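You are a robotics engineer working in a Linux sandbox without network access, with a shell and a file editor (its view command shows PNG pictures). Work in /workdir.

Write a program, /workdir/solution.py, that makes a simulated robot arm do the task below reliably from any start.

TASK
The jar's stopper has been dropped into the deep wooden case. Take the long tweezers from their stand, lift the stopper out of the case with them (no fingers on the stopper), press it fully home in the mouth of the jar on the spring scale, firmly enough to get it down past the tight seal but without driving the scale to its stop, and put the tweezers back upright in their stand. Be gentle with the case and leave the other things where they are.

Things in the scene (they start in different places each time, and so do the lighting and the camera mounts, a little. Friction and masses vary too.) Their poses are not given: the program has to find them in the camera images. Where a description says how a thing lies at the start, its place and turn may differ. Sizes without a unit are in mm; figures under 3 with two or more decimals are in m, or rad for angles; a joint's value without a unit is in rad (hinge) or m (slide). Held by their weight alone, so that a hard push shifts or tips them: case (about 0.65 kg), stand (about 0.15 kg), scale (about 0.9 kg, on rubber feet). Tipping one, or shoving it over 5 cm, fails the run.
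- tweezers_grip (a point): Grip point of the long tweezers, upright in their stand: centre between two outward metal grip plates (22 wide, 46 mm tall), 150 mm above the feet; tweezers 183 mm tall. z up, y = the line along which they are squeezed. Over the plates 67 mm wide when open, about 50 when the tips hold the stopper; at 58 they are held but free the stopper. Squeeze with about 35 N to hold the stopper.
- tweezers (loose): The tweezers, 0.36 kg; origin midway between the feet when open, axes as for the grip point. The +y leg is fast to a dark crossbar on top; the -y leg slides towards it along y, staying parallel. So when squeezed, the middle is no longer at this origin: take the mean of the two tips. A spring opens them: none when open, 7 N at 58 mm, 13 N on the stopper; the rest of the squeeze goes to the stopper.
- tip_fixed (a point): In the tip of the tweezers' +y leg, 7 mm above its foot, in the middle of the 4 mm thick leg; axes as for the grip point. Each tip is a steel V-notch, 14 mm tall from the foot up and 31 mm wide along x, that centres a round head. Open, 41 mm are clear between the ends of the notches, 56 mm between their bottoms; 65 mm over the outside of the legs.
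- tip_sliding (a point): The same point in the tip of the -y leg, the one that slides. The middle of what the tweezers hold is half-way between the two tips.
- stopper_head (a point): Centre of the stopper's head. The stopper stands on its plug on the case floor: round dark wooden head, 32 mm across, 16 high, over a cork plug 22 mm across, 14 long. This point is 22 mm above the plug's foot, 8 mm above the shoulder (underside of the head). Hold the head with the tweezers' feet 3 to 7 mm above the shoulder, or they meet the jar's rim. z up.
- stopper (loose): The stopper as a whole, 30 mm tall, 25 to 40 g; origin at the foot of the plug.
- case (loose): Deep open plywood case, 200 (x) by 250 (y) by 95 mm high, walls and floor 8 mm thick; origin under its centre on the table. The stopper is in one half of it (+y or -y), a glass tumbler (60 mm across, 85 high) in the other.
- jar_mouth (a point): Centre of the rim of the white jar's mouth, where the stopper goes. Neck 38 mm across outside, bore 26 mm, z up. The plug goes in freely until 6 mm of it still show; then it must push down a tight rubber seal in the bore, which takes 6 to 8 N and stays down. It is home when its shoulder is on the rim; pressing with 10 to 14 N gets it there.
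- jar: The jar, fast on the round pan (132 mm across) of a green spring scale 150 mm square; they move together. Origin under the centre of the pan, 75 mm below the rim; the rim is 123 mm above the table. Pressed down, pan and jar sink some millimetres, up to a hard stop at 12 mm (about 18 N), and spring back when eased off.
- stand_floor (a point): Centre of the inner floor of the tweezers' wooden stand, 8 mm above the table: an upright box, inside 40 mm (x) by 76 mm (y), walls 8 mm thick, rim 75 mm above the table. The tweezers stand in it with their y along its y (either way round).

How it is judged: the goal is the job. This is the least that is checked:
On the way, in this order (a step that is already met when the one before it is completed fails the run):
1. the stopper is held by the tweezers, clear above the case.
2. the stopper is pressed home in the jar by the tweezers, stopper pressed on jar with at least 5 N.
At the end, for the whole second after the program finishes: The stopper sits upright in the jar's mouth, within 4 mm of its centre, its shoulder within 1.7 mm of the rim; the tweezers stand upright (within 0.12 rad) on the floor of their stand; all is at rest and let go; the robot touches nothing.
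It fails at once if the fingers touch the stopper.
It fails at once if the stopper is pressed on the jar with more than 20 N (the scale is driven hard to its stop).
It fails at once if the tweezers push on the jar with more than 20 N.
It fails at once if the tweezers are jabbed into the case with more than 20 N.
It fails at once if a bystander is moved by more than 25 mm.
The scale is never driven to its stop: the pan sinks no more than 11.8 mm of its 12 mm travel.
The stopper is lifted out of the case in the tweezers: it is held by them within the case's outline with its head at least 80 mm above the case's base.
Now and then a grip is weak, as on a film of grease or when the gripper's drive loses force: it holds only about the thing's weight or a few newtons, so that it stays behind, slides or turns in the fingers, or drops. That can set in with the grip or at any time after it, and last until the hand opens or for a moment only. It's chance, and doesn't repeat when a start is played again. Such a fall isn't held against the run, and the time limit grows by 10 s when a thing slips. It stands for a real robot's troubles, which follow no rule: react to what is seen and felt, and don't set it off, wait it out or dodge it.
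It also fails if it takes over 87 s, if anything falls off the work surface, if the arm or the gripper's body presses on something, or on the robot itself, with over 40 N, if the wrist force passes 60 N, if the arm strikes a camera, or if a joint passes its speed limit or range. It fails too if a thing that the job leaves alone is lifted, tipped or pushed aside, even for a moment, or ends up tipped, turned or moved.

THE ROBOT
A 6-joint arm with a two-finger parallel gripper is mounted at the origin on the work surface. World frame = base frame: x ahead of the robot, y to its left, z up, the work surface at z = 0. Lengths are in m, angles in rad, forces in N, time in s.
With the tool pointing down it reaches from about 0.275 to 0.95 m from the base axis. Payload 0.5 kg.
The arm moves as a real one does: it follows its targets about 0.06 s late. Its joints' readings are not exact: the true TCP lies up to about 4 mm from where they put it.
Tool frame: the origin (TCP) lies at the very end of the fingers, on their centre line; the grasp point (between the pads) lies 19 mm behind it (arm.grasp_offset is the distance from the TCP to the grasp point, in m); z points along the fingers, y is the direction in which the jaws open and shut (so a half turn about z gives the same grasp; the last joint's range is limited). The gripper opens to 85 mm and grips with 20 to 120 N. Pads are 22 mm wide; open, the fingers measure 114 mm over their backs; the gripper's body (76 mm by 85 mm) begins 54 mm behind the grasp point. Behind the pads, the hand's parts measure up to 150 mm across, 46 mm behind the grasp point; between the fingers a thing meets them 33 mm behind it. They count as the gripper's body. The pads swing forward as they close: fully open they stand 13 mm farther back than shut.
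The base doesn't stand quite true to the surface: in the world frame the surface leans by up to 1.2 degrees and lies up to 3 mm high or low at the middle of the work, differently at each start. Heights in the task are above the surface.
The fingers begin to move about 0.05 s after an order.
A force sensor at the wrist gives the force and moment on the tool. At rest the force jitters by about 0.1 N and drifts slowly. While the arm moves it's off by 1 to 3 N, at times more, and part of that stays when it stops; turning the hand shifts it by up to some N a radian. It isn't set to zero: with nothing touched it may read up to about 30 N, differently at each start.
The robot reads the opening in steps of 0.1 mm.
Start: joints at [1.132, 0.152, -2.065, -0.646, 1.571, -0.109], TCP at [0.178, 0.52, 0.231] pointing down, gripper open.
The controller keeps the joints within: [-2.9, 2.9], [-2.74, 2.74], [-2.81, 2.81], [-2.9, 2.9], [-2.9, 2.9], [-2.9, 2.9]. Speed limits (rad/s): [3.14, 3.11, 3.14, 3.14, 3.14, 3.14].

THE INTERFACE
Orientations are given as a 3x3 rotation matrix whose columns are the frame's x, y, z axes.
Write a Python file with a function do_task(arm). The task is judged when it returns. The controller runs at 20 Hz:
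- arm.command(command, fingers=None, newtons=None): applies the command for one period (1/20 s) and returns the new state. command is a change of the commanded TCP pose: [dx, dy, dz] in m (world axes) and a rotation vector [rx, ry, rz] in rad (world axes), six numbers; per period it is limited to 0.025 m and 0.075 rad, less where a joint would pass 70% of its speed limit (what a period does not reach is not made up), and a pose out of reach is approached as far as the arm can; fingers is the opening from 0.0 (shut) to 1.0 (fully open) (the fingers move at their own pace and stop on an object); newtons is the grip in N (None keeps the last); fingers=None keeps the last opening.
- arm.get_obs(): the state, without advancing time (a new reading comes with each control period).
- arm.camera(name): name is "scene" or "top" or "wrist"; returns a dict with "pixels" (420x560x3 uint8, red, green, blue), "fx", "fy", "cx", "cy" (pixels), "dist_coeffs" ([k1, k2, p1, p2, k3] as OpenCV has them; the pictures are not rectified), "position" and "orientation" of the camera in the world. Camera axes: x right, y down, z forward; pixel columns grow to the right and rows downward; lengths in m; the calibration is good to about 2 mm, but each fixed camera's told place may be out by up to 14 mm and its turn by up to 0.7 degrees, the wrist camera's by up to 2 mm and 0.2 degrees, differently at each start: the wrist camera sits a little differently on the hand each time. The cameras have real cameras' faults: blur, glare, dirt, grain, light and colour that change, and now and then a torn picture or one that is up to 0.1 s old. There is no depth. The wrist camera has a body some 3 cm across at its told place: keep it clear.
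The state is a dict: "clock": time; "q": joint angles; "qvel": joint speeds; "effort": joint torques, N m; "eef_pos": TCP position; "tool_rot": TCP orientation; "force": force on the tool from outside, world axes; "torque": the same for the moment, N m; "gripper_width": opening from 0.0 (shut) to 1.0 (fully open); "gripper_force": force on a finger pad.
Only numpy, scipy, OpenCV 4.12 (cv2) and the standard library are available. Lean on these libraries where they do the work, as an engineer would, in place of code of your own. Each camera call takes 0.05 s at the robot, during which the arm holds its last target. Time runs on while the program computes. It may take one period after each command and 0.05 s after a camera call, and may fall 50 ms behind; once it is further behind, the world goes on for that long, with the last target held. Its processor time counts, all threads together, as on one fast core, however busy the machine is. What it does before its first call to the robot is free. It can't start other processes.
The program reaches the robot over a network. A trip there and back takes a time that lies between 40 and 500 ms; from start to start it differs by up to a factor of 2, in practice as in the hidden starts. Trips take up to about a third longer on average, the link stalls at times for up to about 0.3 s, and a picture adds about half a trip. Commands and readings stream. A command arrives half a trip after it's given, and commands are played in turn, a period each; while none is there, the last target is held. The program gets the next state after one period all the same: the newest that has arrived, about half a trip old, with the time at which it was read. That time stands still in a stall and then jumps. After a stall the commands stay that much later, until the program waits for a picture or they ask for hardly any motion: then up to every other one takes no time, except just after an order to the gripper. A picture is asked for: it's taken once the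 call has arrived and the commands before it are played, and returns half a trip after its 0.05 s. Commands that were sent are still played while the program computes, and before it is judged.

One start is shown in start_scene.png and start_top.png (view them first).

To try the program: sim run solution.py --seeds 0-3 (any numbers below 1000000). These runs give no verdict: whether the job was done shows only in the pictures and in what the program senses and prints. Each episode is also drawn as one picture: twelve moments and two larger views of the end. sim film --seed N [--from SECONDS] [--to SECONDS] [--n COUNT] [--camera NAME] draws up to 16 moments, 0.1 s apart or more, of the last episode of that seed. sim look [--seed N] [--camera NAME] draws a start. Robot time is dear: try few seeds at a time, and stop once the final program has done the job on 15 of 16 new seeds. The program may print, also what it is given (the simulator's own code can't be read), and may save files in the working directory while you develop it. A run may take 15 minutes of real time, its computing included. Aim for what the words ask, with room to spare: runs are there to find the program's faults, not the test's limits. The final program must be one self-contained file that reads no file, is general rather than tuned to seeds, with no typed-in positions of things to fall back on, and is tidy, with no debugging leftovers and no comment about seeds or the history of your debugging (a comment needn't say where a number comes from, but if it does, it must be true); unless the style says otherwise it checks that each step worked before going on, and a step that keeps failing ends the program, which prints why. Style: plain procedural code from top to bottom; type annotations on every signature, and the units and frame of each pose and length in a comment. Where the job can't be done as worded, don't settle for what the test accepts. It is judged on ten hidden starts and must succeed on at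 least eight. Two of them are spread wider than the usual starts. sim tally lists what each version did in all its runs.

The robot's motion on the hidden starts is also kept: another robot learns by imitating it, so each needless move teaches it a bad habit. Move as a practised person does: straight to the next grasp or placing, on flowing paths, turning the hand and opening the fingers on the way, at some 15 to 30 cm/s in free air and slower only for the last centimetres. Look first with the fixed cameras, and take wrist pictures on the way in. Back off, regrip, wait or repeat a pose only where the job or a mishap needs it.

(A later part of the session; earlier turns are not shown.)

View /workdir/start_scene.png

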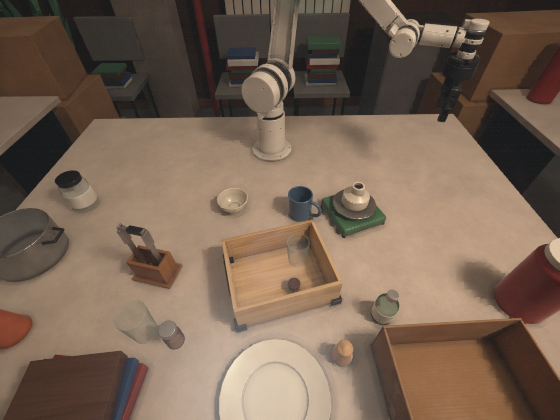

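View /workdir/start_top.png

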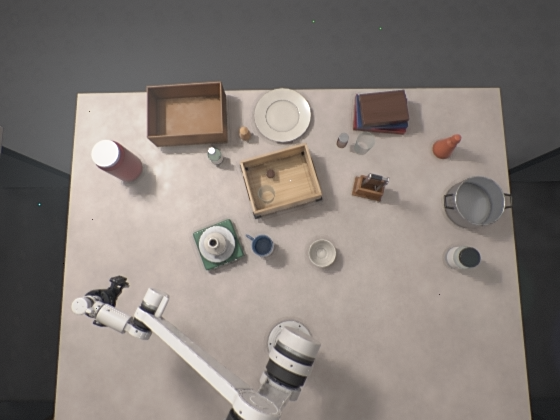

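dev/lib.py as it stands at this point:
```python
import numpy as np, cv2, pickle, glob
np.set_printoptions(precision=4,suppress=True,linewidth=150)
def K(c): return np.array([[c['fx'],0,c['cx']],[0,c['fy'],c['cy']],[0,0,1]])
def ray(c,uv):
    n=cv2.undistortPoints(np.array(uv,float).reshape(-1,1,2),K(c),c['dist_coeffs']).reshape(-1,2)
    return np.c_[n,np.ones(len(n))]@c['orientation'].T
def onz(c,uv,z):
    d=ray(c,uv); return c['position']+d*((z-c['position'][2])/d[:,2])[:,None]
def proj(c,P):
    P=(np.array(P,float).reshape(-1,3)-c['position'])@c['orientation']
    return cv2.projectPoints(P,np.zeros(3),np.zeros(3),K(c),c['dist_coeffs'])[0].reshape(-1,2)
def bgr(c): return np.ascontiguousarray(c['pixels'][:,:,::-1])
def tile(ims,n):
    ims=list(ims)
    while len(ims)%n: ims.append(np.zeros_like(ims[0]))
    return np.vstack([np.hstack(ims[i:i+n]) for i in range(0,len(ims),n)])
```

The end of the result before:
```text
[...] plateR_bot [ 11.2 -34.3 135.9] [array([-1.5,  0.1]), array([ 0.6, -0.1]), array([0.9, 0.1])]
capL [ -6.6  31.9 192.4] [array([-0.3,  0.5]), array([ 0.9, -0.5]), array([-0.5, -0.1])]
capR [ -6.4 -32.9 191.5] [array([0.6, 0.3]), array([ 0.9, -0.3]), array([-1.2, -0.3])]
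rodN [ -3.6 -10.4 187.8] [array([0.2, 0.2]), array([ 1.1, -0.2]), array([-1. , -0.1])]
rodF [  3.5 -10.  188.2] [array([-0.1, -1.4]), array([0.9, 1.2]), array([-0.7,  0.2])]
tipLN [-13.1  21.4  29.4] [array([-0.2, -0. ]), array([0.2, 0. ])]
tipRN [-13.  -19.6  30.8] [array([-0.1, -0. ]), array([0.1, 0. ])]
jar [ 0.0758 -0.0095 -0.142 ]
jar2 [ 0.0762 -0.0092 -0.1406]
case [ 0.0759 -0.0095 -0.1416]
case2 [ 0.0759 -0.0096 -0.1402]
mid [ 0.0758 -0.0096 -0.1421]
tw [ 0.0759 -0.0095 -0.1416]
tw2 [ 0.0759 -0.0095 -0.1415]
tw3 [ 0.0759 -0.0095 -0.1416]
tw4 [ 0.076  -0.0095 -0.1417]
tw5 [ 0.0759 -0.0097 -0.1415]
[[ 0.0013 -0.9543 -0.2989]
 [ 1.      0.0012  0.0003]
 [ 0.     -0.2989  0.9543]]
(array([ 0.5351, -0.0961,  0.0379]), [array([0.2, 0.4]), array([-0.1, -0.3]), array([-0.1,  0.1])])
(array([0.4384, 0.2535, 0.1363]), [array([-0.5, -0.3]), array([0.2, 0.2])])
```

```bash
cd /workdir; cat >> dev/t1.py <<'E'
print(onz(D['jar2'],[(312,193)],.123),onz(D['jar'],[(302,180)],.123))
E
(cd dev; python3 t1.py | tail -1)
cat > dev/probe2.py <<'E'
import numpy as np, pickle, time, os
from scipy.spatial.transform import Rotation as Ro
def down(yaw,tilt=0):
    c,s=np.cos(yaw),np.sin(yaw)
    return np.array([[c,s,0],[s,-c,0],[0,0,-1.]])@Ro.from_rotvec([0,tilt,0]).as_matrix()
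def do_task(arm):
    np.set_printoptions(precision=4,suppress=True)
    o=arm.get_obs(); S={'p':o['eef_pos'].copy(),'R':o['tool_rot'].copy()}; log=[]; pics=[]
    def move(p,R,v=.25,f=None,N=None,T=.5):
        p=np.array(p,float);p0,R0=S['p'].copy(),S['R'].copy(); rv=Ro.from_matrix(R@R0.T).as_rotvec()
        n=int(max(np.linalg.norm(p-p0)/v,np.linalg.norm(rv)/.7,T)*20)+1; a=0
        for i in range(1,n+5):
            t=min(i/n,1); b=t*t*(3-2*t)
            o=arm.command(np.r_[(p-p0)*(b-a),rv*(b-a)],f,N); a=b; log.append((p0+(p-p0)*b,o))
        S['p'],S['R']=p,R
    def pic(tag):
        c=arm.camera('wrist'); o=arm.get_obs(); pics.append((tag,c,o)); print(tag,o['clock'],o['eef_pos']-S['p'],o['force'],o['torque'],o['gripper_width']*85,o['gripper_force'])
    R=down(.188);t=np.array([.4007,-.3869,0]);s=np.array([.5351,-.0961,0]);j=np.array([.4365,.2525,0]);Z=np.array([0,0,1.])
    move(t+.23*Z,R);pic('tw')
    move(t+.145*Z,R,.1);pic('at')
    move(t+.145*Z,R,f=58/85,N=35);pic('closed')
    move(t+.28*Z,R,.15);pic('up')
    move(s+.26*Z,R);pic('case')
    move(s+.195*Z,R);pic('case2')
    move(s+.166*Z,R,.04);pic('case3')
    move(s+.166*Z,R,f=0,N=35,T=.7);pic('grip')
    move(s+.30*Z,R,.15);pic('lift')
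    move(j+.31*Z-[0,.05,0],R);pic('jar')
    move(j+.29*Z,R);pic('jar2')
    pickle.dump((pics,log),open('/workdir/dev/data/p2.pkl','wb'))
    f0=arm.get_obs()['force'][2]
    for i in range(80):
        o=arm.command([0,0,-.0005,0,0,0]);S['p']=S['p']-.0005*Z;log.append((S['p'],o))
        if o['force'][2]-f0>12: break
    move(S['p'],R);pic('press')
    move(S['p']+.007*Z,R);pic('eased')
    move(S['p'],R,f=58/85);pic('open')
    move(S['p']+.04*Z,R);pic('off')
    move(t+.28*Z,R);pic('stand')
    move(t+.146*Z,R,.1);pic('in')
    move(t+.146*Z,R,f=1);pic('rel')
    move(t+.23*Z,R);pic('end')
    pickle.dump((pics,log),open('/workdir/dev/data/p2.pkl','wb'))
E
```

```text
[[0.4347 0.2521 0.123 ]] [[0.4359 0.2521 0.123 ]]
```

```bash
cd /workdir; sed -i 's/\.4365,\.2525/.435,.2521/' dev/probe2.py; sim run dev/probe2.py --seeds 0; python3 -c "
import sys; sys.path.insert(0,'dev')
from lib import *
p,l=pickle.load(open('dev/data/p2.pkl','rb'))
def f(t,c):
    im=bgr(c)[60:420,130:490].copy();cv2.putText(im,t,(5,20),0,.7,(255,0,0),2);return im
cv2.imwrite('m.png',tile([f(t,c) for t,c,o in p],5))"
```

View /workdir/m.png

```text
seed 0: ran (30.39 s)
  peaks (forces smoothed over 0.04 s; joint_speed as a share of its limit): {'wrist_N': 11.71, 'joint_speed': 0.4}
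  printed:
    tw 4.0833 [-0.0001  0.0006  0.0006] [  6.0343  11.0196 -18.9715] [ 0.1868 -0.1701 -0.0448] 85.02786885245902 0.0
    at 5.2917 [ 0.0002  0.0004 -0.0002] [  6.1128  10.9567 -18.7708] [ 0.1724 -0.1992 -0.0424] 85.02786885245902 0.0
    closed 6.1583 [ 0.0012 -0.0006  0.0015] [  6.3619   9.8711 -13.4708] [-0.1625 -0.2686 -0.0562] 58.06475409836065 5.801060423254967
    up 7.4333 [-0.0005  0.0014 -0.0003] [  6.2217  11.2038 -22.7388] [ 0.1688 -0.1899 -0.0486] 58.06475409836065 6.6503892838954926
    case 9.0583 [-0.0002  0.0009  0.001 ] [  5.9386  11.0161 -22.4473] [ 0.1693 -0.1901 -0.0499] 58.06475409836065 6.648731231689453
    case2 9.975 [0.0009 0.0005 0.0005] [  6.0813  10.9768 -22.2992] [ 0.1661 -0.193  -0.0485] 58.06475409836065 6.648212671279907
    case3 11.0417 [0.0001 0.0008 0.0001] [  6.0534  11.1797 -22.3005] [ 0.1796 -0.196  -0.0416] 58.06475409836065 6.648649200797081
    grip 12.1083 [0.0001 0.0004 0.0002] [  6.157  11.503 -21.557] [ 0.3368 -0.1989 -0.047 ] 47.7811475409836 36.50863230228424
    lift 13.3333 [-0.0006  0.0006  0.0006] [  6.0949  11.1478 -22.9598] [ 0.1709 -0.1884 -0.0451] 47.7811475409836 36.738728284835815
    jar 14.95 [-0.0003  0.0004  0.0008] [  6.1133  10.9905 -23.0059] [ 0.1858 -0.1935 -0.0566] 47.7811475409836 36.758238673210144
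    jar2 15.825 [-0.0001  0.0013 -0.0008] [  6.3793  11.0072 -22.98  ] [ 0.1789 -0.2142 -0.0516] 47.7811475409836 36.754807233810425
    press 19.7417 [0.0011 0.0007 0.002 ] [ 5.0105  9.1295 -9.2996] [-0.3953  0.1775 -0.045 ] 47.7811475409836 37.54739284515381
    eased 20.6083 [ 0.0003  0.0005 -0.0032] [  8.6915  11.4808 -12.0923] [ 0.3742 -1.0115 -0.0618] 47.7811475409836 37.33188092708588
    open 21.4667 [-0.0005  0.0001 -0.0003] [  6.1396  11.1922 -22.4692] [ 0.195  -0.2075 -0.0496] 58.06475409836065 6.685449108481407
    off 22.35 [0.0006 0.0006 0.0024] [  6.177   11.363  -22.5592] [ 0.1814 -0.1857 -0.0509] 58.06475409836065 6.683800220489502
    stand 25.4 [0.0002 0.0006 0.0005] [  6.062   11.0576 -22.4274] [ 0.1713 -0.1669 -0.047 ] 58.06475409836065 6.6803958266973495
    in 27.2333 [0.0005 0.0001 0.0007] [  5.8918  11.1135 -18.8651] [ 0.2111 -0.0783 -0.0602] 58.06475409836065 6.590629443526268
    rel 28.1 [0.0003 0.0003 0.0005] [  6.3012  11.0078 -18.6187] [ 0.1804 -0.1723 -0.0546] 85.02786885245902 0.0
    end 29.0667 [-0.0001  0.0007 -0.    ] [  6.2381  10.8683 -18.7341] [ 0.169  -0.1877 -0.0481] 85.02786885245902 0.0
seed 0 drawn, picture: /workdir/pics/film_4_0.png
1 run
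```

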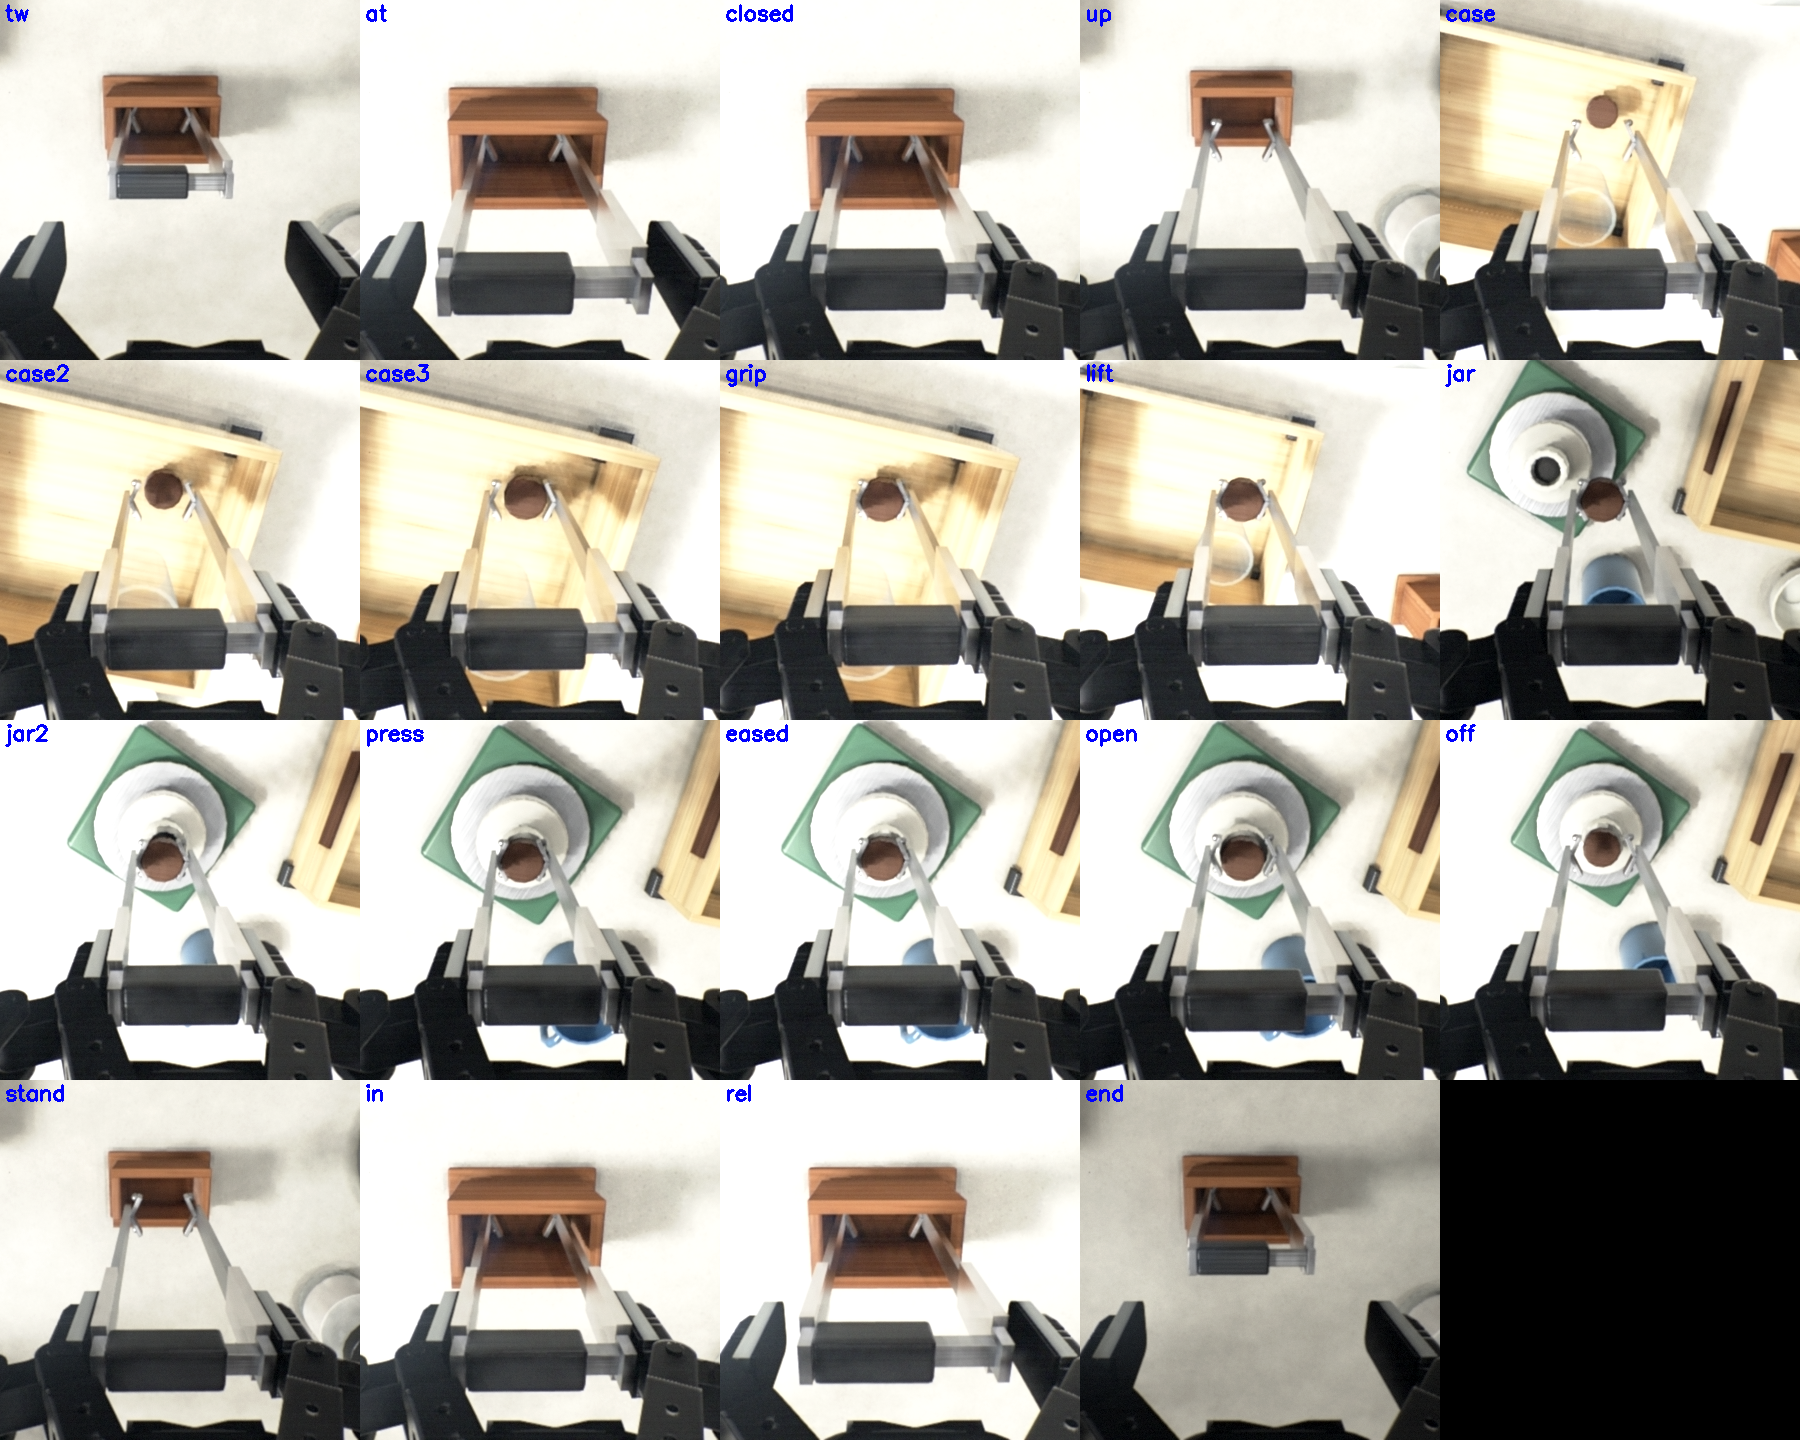

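```bash
cd /workdir; python3 -c "import matplotlib; print(matplotlib.__version__)"; python3 -c "
import sys; sys.path.insert(0,'dev')
from lib import *
p,l=pickle.load(open('dev/data/p2.pkl','rb'))
for q,o in l:
    t=o['clock']
    if 5.2<t<7.4 or 10.6<t<12.6 or 15.2<t<22.4 or 26.6<t<28: print('%.2f'%t,'%.1f %.1f'%(q[2]*1e3,o['eef_pos'][2]*1e3),np.round((o['eef_pos']-q)[:2]*1e3,1),np.round(o['force']-[6.1,11.1,-18.9],1),'%.1f %.1f'%(o['gripper_width']*85,o['gripper_force']))
"
```

View /workdir/pics/film_4_0.png

```text
5.35 145.0 144.8 [0.2 0.4] [0.2 0.  0.3] 85.0 0.0
5.40 145.0 144.8 [0.2 0.4] [-0.  -0.1 -0.1] 84.4 0.0
5.44 145.0 144.8 [0.2 0.3] [-0.1 -0.1  0.2] 79.5 0.0
5.50 145.0 144.8 [0.2 0.3] [-0.  -0.2 -0.1] 71.7 0.0
5.55 145.0 145.0 [0.5 0.2] [-1.   1.4  9.4] 64.8 4.7
5.59 145.0 146.2 [ 1.2 -0.5] [-0.   0.9 12.9] 59.2 7.4
5.64 145.0 146.5 [ 1.2 -0.6] [ 0.1 -0.8  5.2] 58.2 5.8
5.69 145.0 146.5 [ 1.2 -0.6] [ 0.2 -1.3  5.5] 58.1 5.8
5.75 145.0 146.5 [ 1.2 -0.6] [ 0.3 -1.3  5.3] 58.1 5.8
5.80 145.0 146.5 [ 1.2 -0.6] [ 0.2 -1.2  5.3] 58.1 5.8
5.84 145.0 146.5 [ 1.2 -0.6] [ 0.4 -1.3  5.5] 58.1 5.8
5.89 145.0 146.5 [ 1.2 -0.6] [ 0.1 -1.3  5.4] 58.1 5.8
5.95 145.0 146.5 [ 1.2 -0.6] [ 0.3 -1.3  5.4] 58.1 5.8
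5.99 145.0 146.5 [ 1.2 -0.6] [ 0.3 -1.1  5.3] 58.1 5.8
6.04 145.0 146.5 [ 1.2 -0.6] [ 0.3 -1.3  5.4] 58.1 5.8
6.21 146.1 146.5 [ 1.2 -0.6] [ 0.2 -1.3  5.4] 58.1 5.8
6.26 149.2 146.6 [ 1.1 -0.6] [ 0.3 -1.4  4.6] 58.1 5.8
6.32 154.0 146.7 [ 0.7 -0.1] [ 0.5 -1.8 -0.2] 58.1 6.5
6.37 160.4 147.3 [-0.8  1.8] [-0.1 -0.2 -5. ] 58.1 6.7
6.41 168.1 149.3 [-2.1  3.4] [ 0.2  0.3 -5.1] 58.1 6.7
6.46 176.9 154.3 [-3.1  4.6] [-0.6  0.2 -5.4] 58.1 6.7
6.52 186.5 163.3 [-3.3  4.8] [-1.4 -0.8 -5. ] 58.1 6.6
6.57 196.6 172.7 [-3.   4.4] [-1.  -1.  -4.3] 58.1 6.6
6.62 207.2 182.9 [-2.7  4.1] [ 0.   0.3 -3.9] 58.1 6.6
6.66 217.8 191.8 [-2.5  3.9] [ 1.4 -0.  -3.8] 58.1 6.6
6.71 228.4 202.6 [-2.4  3.7] [ 1.  -0.1 -2.9] 58.1 6.6
6.76 238.5 213.4 [-2.3  3.6] [-0.1 -0.4 -3.3] 58.1 6.6
6.82 248.1 225.9 [-2.2  3.4] [ 0.4 -0.4 -3.7] 58.1 6.6
6.87 256.9 236.3 [-2.1  3.3] [ 0.3  0.  -2.2] 58.1 6.6
6.92 264.6 246.0 [-1.9  3.1] [-0.9  0.1 -2.5] 58.1 6.6
6.96 271.0 253.5 [-1.8  3. ] [-0.3 -0.3 -2.7] 58.1 6.6
7.02 275.8 262.6 [-1.7  2.8] [-0.1 -0.2 -2.7] 58.1 6.6
7.07 278.9 269.1 [-1.6  2.7] [-0.2 -0.1 -2.5] 58.1 6.6
7.12 280.0 274.0 [-1.4  2.5] [-0.2  0.5 -2.5] 58.1 6.6
7.17 280.0 277.5 [-1.1  2.1] [ 0.1  0.6 -1.9] 58.1 6.6
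7.22 280.0 279.2 [-0.7  1.7] [ 0.1  0.2 -2.9] 58.1 6.6
7.26 280.0 279.4 [-0.6  1.5] [ 0.2  0.  -3.5] 58.1 6.6
7.32 280.0 279.4 [-0.7  1.6] [ 0.2  0.  -3.8] 58.1 6.6
10.62 167.4 170.9 [0.  0.8] [ 0.4 -0.3 -3.6] 58.1 6.6
10.67 166.4 169.2 [0.  0.8] [ 0.5 -0.4 -3.2] 58.1 6.6
10.72 166.0 167.3 [0.  0.8] [ 0.2 -0.3 -3.6] 58.1 6.6
10.77 166.0 166.5 [0.  0.8] [-0.2 -0.1 -3.6] 58.1 6.6
10.82 166.0 166.0 [0.  0.8] [-0.1 -0.1 -3.8] 58.1 6.6
10.87 166.0 166.1 [0.1 0.8] [ 0.1 -0.  -3.3] 58.1 6.6
10.93 166.0 166.1 [0.1 0.8] [-0.   0.1 -3.6] 58.1 6.7
11.08 166.0 166.1 [0.1 0.8] [ 0.  -0.  -3.5] 58.1 6.6
11.14 166.0 166.1 [0.1 0.8] [ 0.6  1.  -4. ] 57.6 6.8
11.19 166.0 166.1 [0.1 0.7] [ 0.5  0.5 -3.9] 51.2 12.4
11.24 166.0 166.2 [0.1 0.7] [-0.9 -0.3 -2.1] 47.8 36.6
11.28 166.0 166.2 [0.2 0.7] [-0.4 -0.2 -2.6] 47.8 36.5
11.34 166.0 166.2 [0.2 0.7] [-0.   0.1 -2.8] 47.8 36.5
11.39 166.0 166.2 [0.2 0.7] [-0.1 -0.1 -2.6] 47.8 36.5
11.43 166.0 166.2 [0.2 0.7] [-0.1  0.1 -2.7] 47.8 36.5
11.49 166.0 166.2 [0.2 0.7] [-0.2 -0.1 -2.6] 47.8 36.5
11.54 166.0 166.2 [0.2 0.6] [-0.1  0.2 -2.7] 47.8 36.5
11.58 166.0 166.2 [0.1 0.6] [-0.1  0.3 -2.7] 47.8 36.5
11.64 166.0 166.2 [0.1 0.5] [-0.2  0.3 -2.4] 47.8 36.5
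11.68 166.0 166.2 [0.1 0.5] [ 0.   0.4 -2.5] 47.8 36.5
11.74 166.0 166.2 [0.1 0.4] [-0.   0.4 -2.7] 47.8 36.5
11.79 166.0 166.2 [0.1 0.4] [ 0.1  0.5 -2.9] 47.8 36.5
11.84 166.0 166.2 [0.1 0.4] [-0.1  0.4 -2.7] 47.8 36.5
11.89 166.0 166.2 [0.1 0.4] [ 0.2  0.4 -2.7] 47.8 36.5
11.94 166.0 166.2 [0.1 0.4] [-0.   0.6 -2.7] 47.8 36.5
11.99 166.0 166.2 [0.1 0.4] [ 0.1  0.5 -2.6] 47.8 36.5
12.16 167.2 166.2 [0.1 0.4] [-0.   0.6 -2.7] 47.8 36.5
12.21 170.6 166.2 [0.1 0.4] [ 0.1  0.1 -3.4] 47.8 36.5
12.26 175.9 166.5 [-0.6  0.6] [ 0.5  0.6 -4.5] 47.8 36.6
12.30 182.9 167.5 [-2.1  1.1] [-0.2  0.4 -5.7] 47.8 36.7
12.36 191.3 172.1 [-3.6  1.5] [ 0.   0.8 -6.2] 47.8 36.7
12.41 200.7 179.3 [-3.6  1.5] [-0.8  0.7 -5.3] 47.8 36.7
12.46 211.0 188.5 [-3.1  1.4] [-0.7  0.6 -3.9] 47.8 36.7
12.50 221.9 197.0 [-2.7  1.2] [-0.2  1.  -4.6] 47.8 36.7
12.56 233.0 209.7 [-2.4  1.1] [ 0.2  1.2 -4.2] 47.8 36.7
15.25 298.6 304.7 [  0.3 -13.2] [ 0.3 -0.  -3.8] 47.8 36.7
15.30 296.0 301.7 [  0.3 -12.8] [-0.3 -0.3 -4.1] 47.8 36.8
15.35 293.7 298.5 [  0.2 -11.5] [ 0.4 -0.5 -4.7] 47.8 36.8
15.39 291.7 295.9 [  0.  -10.6] [ 0.5 -0.5 -3.7] 47.8 36.8
15.44 290.5 293.2 [-0.1 -7.5] [ 0.4  0.5 -3.9] 47.8 36.8
15.49 290.0 291.1 [-0.1 -3.7] [-0.3  0.7 -3.9] 47.8 36.8
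15.54 290.0 289.7 [-0.2 -0.3] [-0.1  0.7 -4.4] 47.8 36.8
15.59 290.0 289.1 [-0.2  1.1] [ 0.2  0.5 -4.3] 47.8 36.8
15.64 290.0 289.2 [-0.1  1.2] [ 0.7 -0.4 -4. ] 47.8 36.7
15.69 290.0 289.2 [-0.1  1.2] [ 0.4 -0.2 -4. ] 47.8 36.8
15.87 289.5 289.2 [-0.1  1.3] [ 0.3  0.  -3.9] 47.8 36.8
15.93 289.0 289.3 [-0.   1.3] [ 0.2  0.  -4.4] 47.8 36.8
15.97 288.5 289.5 [0.3 1.4] [ 0.2  0.2 -4. ] 47.8 36.8
16.02 288.0 289.7 [0.5 1.5] [ 0.1 -0.1 -3.9] 47.8 36.8
16.07 287.5 289.9 [0.8 1.6] [ 0.2 -0.1 -3.8] 47.8 36.8
16.12 287.0 290.1 [1.1 1.7] [ 0.3  0.  -3.9] 47.8 36.8
16.18 286.5 290.4 [1.4 1.9] [ 0.  -0.  -3.9] 47.8 36.8
16.22 286.0 290.5 [1.6 2. ] [ 0.3 -0.  -3.6] 47.8 36.8
16.27 285.5 290.1 [1.5 1.9] [ 0.3 -0.2 -3.7] 47.8 36.8
16.32 285.0 289.4 [1.1 1.7] [ 0.1 -0.  -3.8] 47.8 36.8
16.38 284.5 288.7 [0.7 1.4] [-0.3 -0.4 -4.1] 47.8 36.8
16.40 284.0 288.4 [0.6 1.2] [-0.4 -0.3 -3.9] 47.8 36.8
16.40 283.5 288.4 [0.6 1.2] [-0.4 -0.3 -3.9] 47.8 36.8
16.52 283.0 287.0 [0.4 0.7] [ 0.1  0.2 -3.8] 47.8 36.8
16.57 282.5 286.3 [0.4 0.6] [-0.  -0.  -3.9] 47.8 36.8
16.62 282.0 285.7 [0.4 0.6] [ 0.1 -0.1 -3.9] 47.8 36.8
16.67 281.5 284.8 [0.4 0.5] [ 0.   0.2 -3.7] 47.8 36.8
16.73 281.0 283.8 [0.3 0.5] [ 0.1  0.3 -4.1] 47.8 36.8
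16.77 280.5 283.1 [0.3 0.5] [-0.1 -0.  -4. ] 47.8 36.8
16.82 280.0 282.5 [0.3 0.5] [ 0.4 -0.  -3.7] 47.8 36.8
16.88 279.5 281.9 [0.4 0.5] [ 0.6 -0.2 -3.4] 47.8 36.8
16.93 279.0 281.4 [0.5 0.5] [ 0.9 -0.5 -3.7] 47.8 36.8
16.97 278.5 280.9 [0.5 0.5] [ 0.5 -0.6 -3.7] 47.8 36.8
17.02 278.0 280.3 [0.5 0.5] [ 0.7 -0.4 -3.4] 47.8 36.8
17.07 277.5 279.8 [0.5 0.5] [ 1.  -0.4 -3.4] 47.8 36.8
17.12 277.0 279.4 [0.5 0.4] [ 1.  -0.2 -3.2] 47.8 36.8
17.18 276.5 278.8 [0.5 0.4] [ 1.  -0.3 -3.4] 47.8 36.8
17.23 276.0 278.2 [0.5 0.4] [ 1.1 -0.6 -3.6] 47.8 36.8
17.27 275.5 277.8 [0.4 0.4] [ 1.1 -0.5 -3.5] 47.8 36.8
17.32 275.0 277.2 [0.4 0.4] [ 1.  -0.4 -3.7] 47.8 36.8
17.38 274.5 276.7 [0.5 0.4] [ 1.  -0.7 -3.2] 47.8 36.8
17.42 274.0 276.4 [0.5 0.4] [ 0.8 -0.7 -2.8] 47.8 36.9
17.48 273.5 275.9 [0.6 0.5] [ 0.8 -0.7 -2. ] 47.8 36.9
17.52 273.0 275.5 [0.6 0.5] [ 0.4 -0.8 -1.5] 47.8 36.9
17.57 272.5 275.2 [0.6 0.5] [ 0.3 -0.7 -1.3] 47.8 37.0
17.62 272.0 274.8 [0.7 0.5] [ 0.3 -0.9 -0.4] 47.8 37.0
17.68 271.5 274.3 [0.7 0.5] [-0.2 -1.   0.4] 47.8 37.0
17.73 271.0 273.8 [0.8 0.6] [-0.4 -1.1  1.1] 47.8 37.1
17.77 270.5 273.5 [0.8 0.6] [-0.4 -1.1  1.6] 47.8 37.1
17.82 270.0 273.0 [0.8 0.6] [-0.3 -1.3  2.4] 47.8 37.1
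17.88 269.5 272.4 [0.8 0.6] [-0.1 -1.   2.4] 47.8 37.1
17.92 269.0 272.0 [0.8 0.6] [-0.  -0.8  2.7] 47.8 37.1
17.98 268.5 271.3 [0.8 0.6] [-0.1 -0.7  3.2] 47.8 37.1
18.02 268.0 270.9 [0.8 0.6] [-0.2 -0.8  2.9] 47.8 37.2
18.07 267.5 270.3 [0.8 0.6] [ 0.2 -0.5  3.4] 47.8 37.2
18.12 267.0 269.7 [0.7 0.6] [ 0.4 -0.7  3.4] 47.8 37.2
18.18 266.5 269.1 [0.7 0.6] [ 0.5 -0.9  3.3] 47.8 37.2
18.23 266.0 268.6 [0.7 0.6] [ 0.3 -1.2  3.6] 47.8 37.2
18.27 265.5 268.1 [0.7 0.6] [ 0.4 -0.9  3.6] 47.8 37.2
18.32 265.0 267.5 [0.7 0.6] [ 0.7 -0.9  4.1] 47.8 37.2
18.38 264.5 267.0 [0.7 0.6] [ 0.7 -0.7  4.3] 47.8 37.2
18.43 264.0 266.5 [0.6 0.6] [ 0.5 -0.7  4.4] 47.8 37.2
18.47 263.5 266.1 [0.6 0.6] [ 0.8 -0.8  4.1] 47.8 37.2
18.52 263.0 265.6 [0.6 0.6] [ 0.5 -0.8  4.8] 47.8 37.3
18.57 262.5 265.1 [0.7 0.6] [ 0.3 -0.8  5.9] 47.8 37.3
18.62 262.0 264.7 [0.7 0.6] [ 0.2 -0.8  6.1] 47.8 37.3
18.68 261.5 264.3 [0.8 0.6] [ 0.1 -1.1  6.7] 47.8 37.4
18.73 261.0 263.9 [0.8 0.6] [-0.2 -1.2  7.1] 47.8 37.4
18.77 260.5 263.5 [0.9 0.7] [-0.4 -1.4  7.8] 47.8 37.4
18.82 260.0 263.1 [0.9 0.7] [-0.6 -1.2  8.1] 47.8 37.4
18.88 260.0 262.7 [1.  0.7] [-0.9 -1.5  8.6] 47.8 37.5
18.93 260.0 262.3 [1.  0.7] [-0.8 -1.9  9.2] 47.8 37.5
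18.97 260.0 262.1 [1.1 0.7] [-1.  -1.7  9.3] 47.8 37.5
19.02 260.0 262.0 [1.1 0.7] [-1.  -2.   9.5] 47.8 37.5
19.07 260.0 262.0 [1.1 0.7] [-1.1 -1.9  9.5] 47.8 37.5
19.12 260.0 262.0 [1.1 0.7] [-1.  -2.   9.6] 47.8 37.5
19.18 260.0 262.0 [1.1 0.7] [-1.  -1.8  9.6] 47.8 37.5
19.22 260.0 262.0 [1.1 0.7] [-1.  -1.8  9.6] 47.8 37.5
19.27 260.0 262.0 [1.1 0.7] [-1.  -1.9  9.6] 47.8 37.5
19.32 260.0 262.0 [1.1 0.7] [-1.  -1.8  9.5] 47.8 37.5
19.38 260.0 262.0 [1.1 0.7] [-1.1 -1.9  9.5] 47.8 37.5
19.42 260.0 262.0 [1.1 0.7] [-1.  -2.   9.7] 47.8 37.5
19.48 260.0 262.0 [1.1 0.7] [-1.  -1.9  9.4] 47.8 37.5
19.52 260.0 262.0 [1.1 0.7] [-0.9 -2.   9.6] 47.8 37.5
19.57 260.0 262.0 [1.1 0.7] [-1.  -1.9  9.6] 47.8 37.5
19.78 260.2 262.0 [1.1 0.7] [-0.8 -1.8  9.7] 47.8 37.5
19.84 260.6 262.0 [1.1 0.7] [-0.9 -1.8  9.6] 47.8 37.5
19.89 261.3 262.0 [1.1 0.7] [-1.  -1.9  9.7] 47.8 37.5
19.94 262.1 262.0 [1.1 0.7] [-1.  -1.8  9.6] 47.8 37.5
19.98 263.0 262.0 [1.1 0.7] [-1.1 -2.   9.6] 47.8 37.5
20.04 264.0 261.8 [0.8 0.7] [-0.2 -1.   9.8] 47.8 37.5
20.08 264.9 261.7 [0.6 0.6] [ 0.8 -0.4  9.9] 47.8 37.6
20.14 265.7 261.7 [0.5 0.6] [ 1.7 -0.3  9.6] 47.8 37.5
20.19 266.4 262.2 [0.5 0.6] [ 1.9 -0.   9.2] 47.8 37.5
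20.24 266.8 262.9 [0.5 0.6] [1.8 0.  8.2] 47.8 37.4
20.28 267.0 263.3 [0.4 0.5] [ 2.  -0.   7.7] 47.8 37.4
20.34 267.0 263.8 [0.3 0.5] [2.5 0.2 7.1] 47.8 37.3
20.39 267.0 263.9 [0.3 0.5] [2.5 0.3 7. ] 47.8 37.3
20.43 267.0 263.8 [0.3 0.5] [2.6 0.3 6.7] 47.8 37.3
20.49 267.0 263.8 [0.3 0.5] [2.5 0.3 6.7] 47.8 37.3
20.66 267.0 263.8 [0.3 0.5] [2.5 0.4 6.7] 47.8 37.3
20.71 267.0 263.8 [0.2 0.5] [ 2.3 -0.   5.8] 48.4 18.8
20.76 267.0 263.2 [-0.7  0.9] [ 0.6  1.6 -0. ] 54.8 8.1
20.81 267.0 263.0 [-1.   0.7] [-0.2  0.6  1.3] 57.9 6.3
20.86 267.0 262.9 [-1.2  0.6] [0.3 0.7 1.5] 58.1 6.3
20.90 267.0 263.0 [-1.2  0.5] [0.3 1.  1.2] 58.1 6.2
20.95 267.0 263.3 [-1.3  0.2] [0.1 0.7 0.5] 58.1 6.4
21.01 267.0 263.4 [-1.6 -0.4] [ 0.1 -1.  -4.2] 58.1 6.9
21.06 267.0 263.5 [-1.7 -0.5] [ 0.4 -0.8 -3.9] 58.1 7.1
21.10 267.0 263.8 [-1.7 -0.5] [ 0.5 -0.7 -3.7] 58.1 7.1
21.16 267.0 264.1 [-1.7 -0.5] [ 0.6 -0.6 -3.8] 58.1 7.0
21.20 267.0 264.4 [-1.7 -0.5] [ 0.5 -0.5 -3.4] 58.1 7.0
21.25 267.0 264.7 [-1.7 -0.5] [ 0.5 -0.6 -3.7] 58.1 7.0
21.31 267.0 265.3 [-1.4 -0.3] [-0.1 -0.1 -3.8] 58.1 6.8
21.36 267.0 265.9 [-1.  -0.1] [ 0.1  0.1 -3.2] 58.1 6.7
21.52 267.9 267.0 [-0.3  0.2] [ 0.1  0.4 -3.6] 58.1 6.7
21.57 270.5 267.1 [-0.3  0.2] [ 0.4  0.4 -3.9] 58.1 6.7
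21.62 274.3 267.7 [-0.5  0.1] [ 0.2  0.3 -4.4] 58.1 6.7
21.68 279.0 270.0 [-0.7  0. ] [-0.2  0.2 -4.6] 58.1 6.7
21.73 284.3 273.8 [-0.7  0. ] [ 0.   0.1 -4. ] 58.1 6.7
21.77 289.7 279.2 [-0.4  0.1] [ 0.2  0.7 -4.1] 58.1 6.7
21.82 295.0 285.4 [0.  0.3] [ 1.1  0.  -3.9] 58.1 6.7
21.88 299.7 291.7 [0.3 0.5] [ 0.2 -0.3 -3.1] 58.1 6.7
21.92 303.5 296.7 [0.5 0.5] [ 0.2  0.5 -2.1] 58.1 6.7
21.98 306.1 302.6 [0.7 0.6] [-0.2 -0.  -2.7] 58.1 6.7
22.02 307.0 305.9 [0.8 0.6] [ 0.2  0.3 -3. ] 58.1 6.7
22.07 307.0 308.8 [0.8 0.7] [ 0.2 -0.2 -2.4] 58.1 6.7
22.12 307.0 309.6 [0.8 0.7] [ 0.2 -0.1 -2.8] 58.1 6.7
22.17 307.0 309.4 [0.7 0.6] [-0.1  0.  -3.8] 58.1 6.7
22.23 307.0 309.4 [0.6 0.6] [ 0.1  0.1 -3.7] 58.1 6.7
26.65 148.1 153.4 [0.2 0.5] [ 0.1  0.5 -3.7] 58.1 6.7
26.70 146.5 150.1 [0.2 0.6] [-0.1  0.4 -4.1] 58.1 6.7
26.74 146.0 148.1 [0.2 0.6] [-0.2 -0.2 -4.1] 58.1 6.7
26.79 146.0 146.7 [0.3 0.5] [-0.5  1.3  1.6] 58.1 6.9
26.84 146.0 146.7 [0.5 0.2] [-0.4  0.6  0.5] 58.1 6.9
26.90 146.0 146.7 [0.5 0.1] [-0.2 -0.1  0.2] 58.1 6.6
26.92 146.0 146.7 [0.5 0.1] [-0.2  0.   0.1] 58.1 6.6
27.28 146.0 146.7 [0.5 0. ] [-0.2 -0.   0.1] 58.1 6.6
27.32 146.0 146.7 [0.5 0. ] [-0.   0.1  0.3] 58.1 6.6
27.38 146.0 146.5 [0.4 0.2] [ 0.  -0.2 -2.1] 63.8 1.4
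27.43 146.0 146.5 [0.3 0.3] [ 0.   0.2 -0.2] 70.9 0.0
27.48 146.0 146.5 [0.3 0.3] [-0.1  0.2 -0. ] 77.5 0.0
27.53 146.0 146.5 [0.3 0.3] [0.1 0.  0.3] 84.3 0.0
27.57 146.0 146.5 [0.3 0.3] [0.1 0.1 0.1] 84.9 0.0
27.62 146.0 146.5 [0.3 0.3] [ 0.1 -0.   0.2] 85.0 0.0
27.68 146.0 146.5 [0.3 0.3] [0.1 0.1 0. ] 85.0 0.0
27.73 146.0 146.5 [0.3 0.3] [0.1 0.  0.1] 85.0 0.0
27.77 146.0 146.5 [0.3 0.3] [ 0.1 -0.   0.1] 85.0 0.0
27.83 146.0 146.5 [0.3 0.3] [-0.1  0.1  0.1] 85.0 0.0
27.88 146.0 146.5 [0.3 0.3] [ 0.1 -0.1  0.2] 85.0 0.0
27.93 146.0 146.5 [0.3 0.3] [-0.  -0.1  0.3] 85.0 0.0
27.98 146.0 146.5 [0.3 0.3] [-0.  -0.1  0.1] 85.0 0.0
Traceback (most recent call last):
  File "<string>", line 1, in <module>
    import matplotlib; print(matplotlib.__version__)
    ^^^^^^^^^^^^^^^^^
ModuleNotFoundError: No module named 'matplotlib'
```

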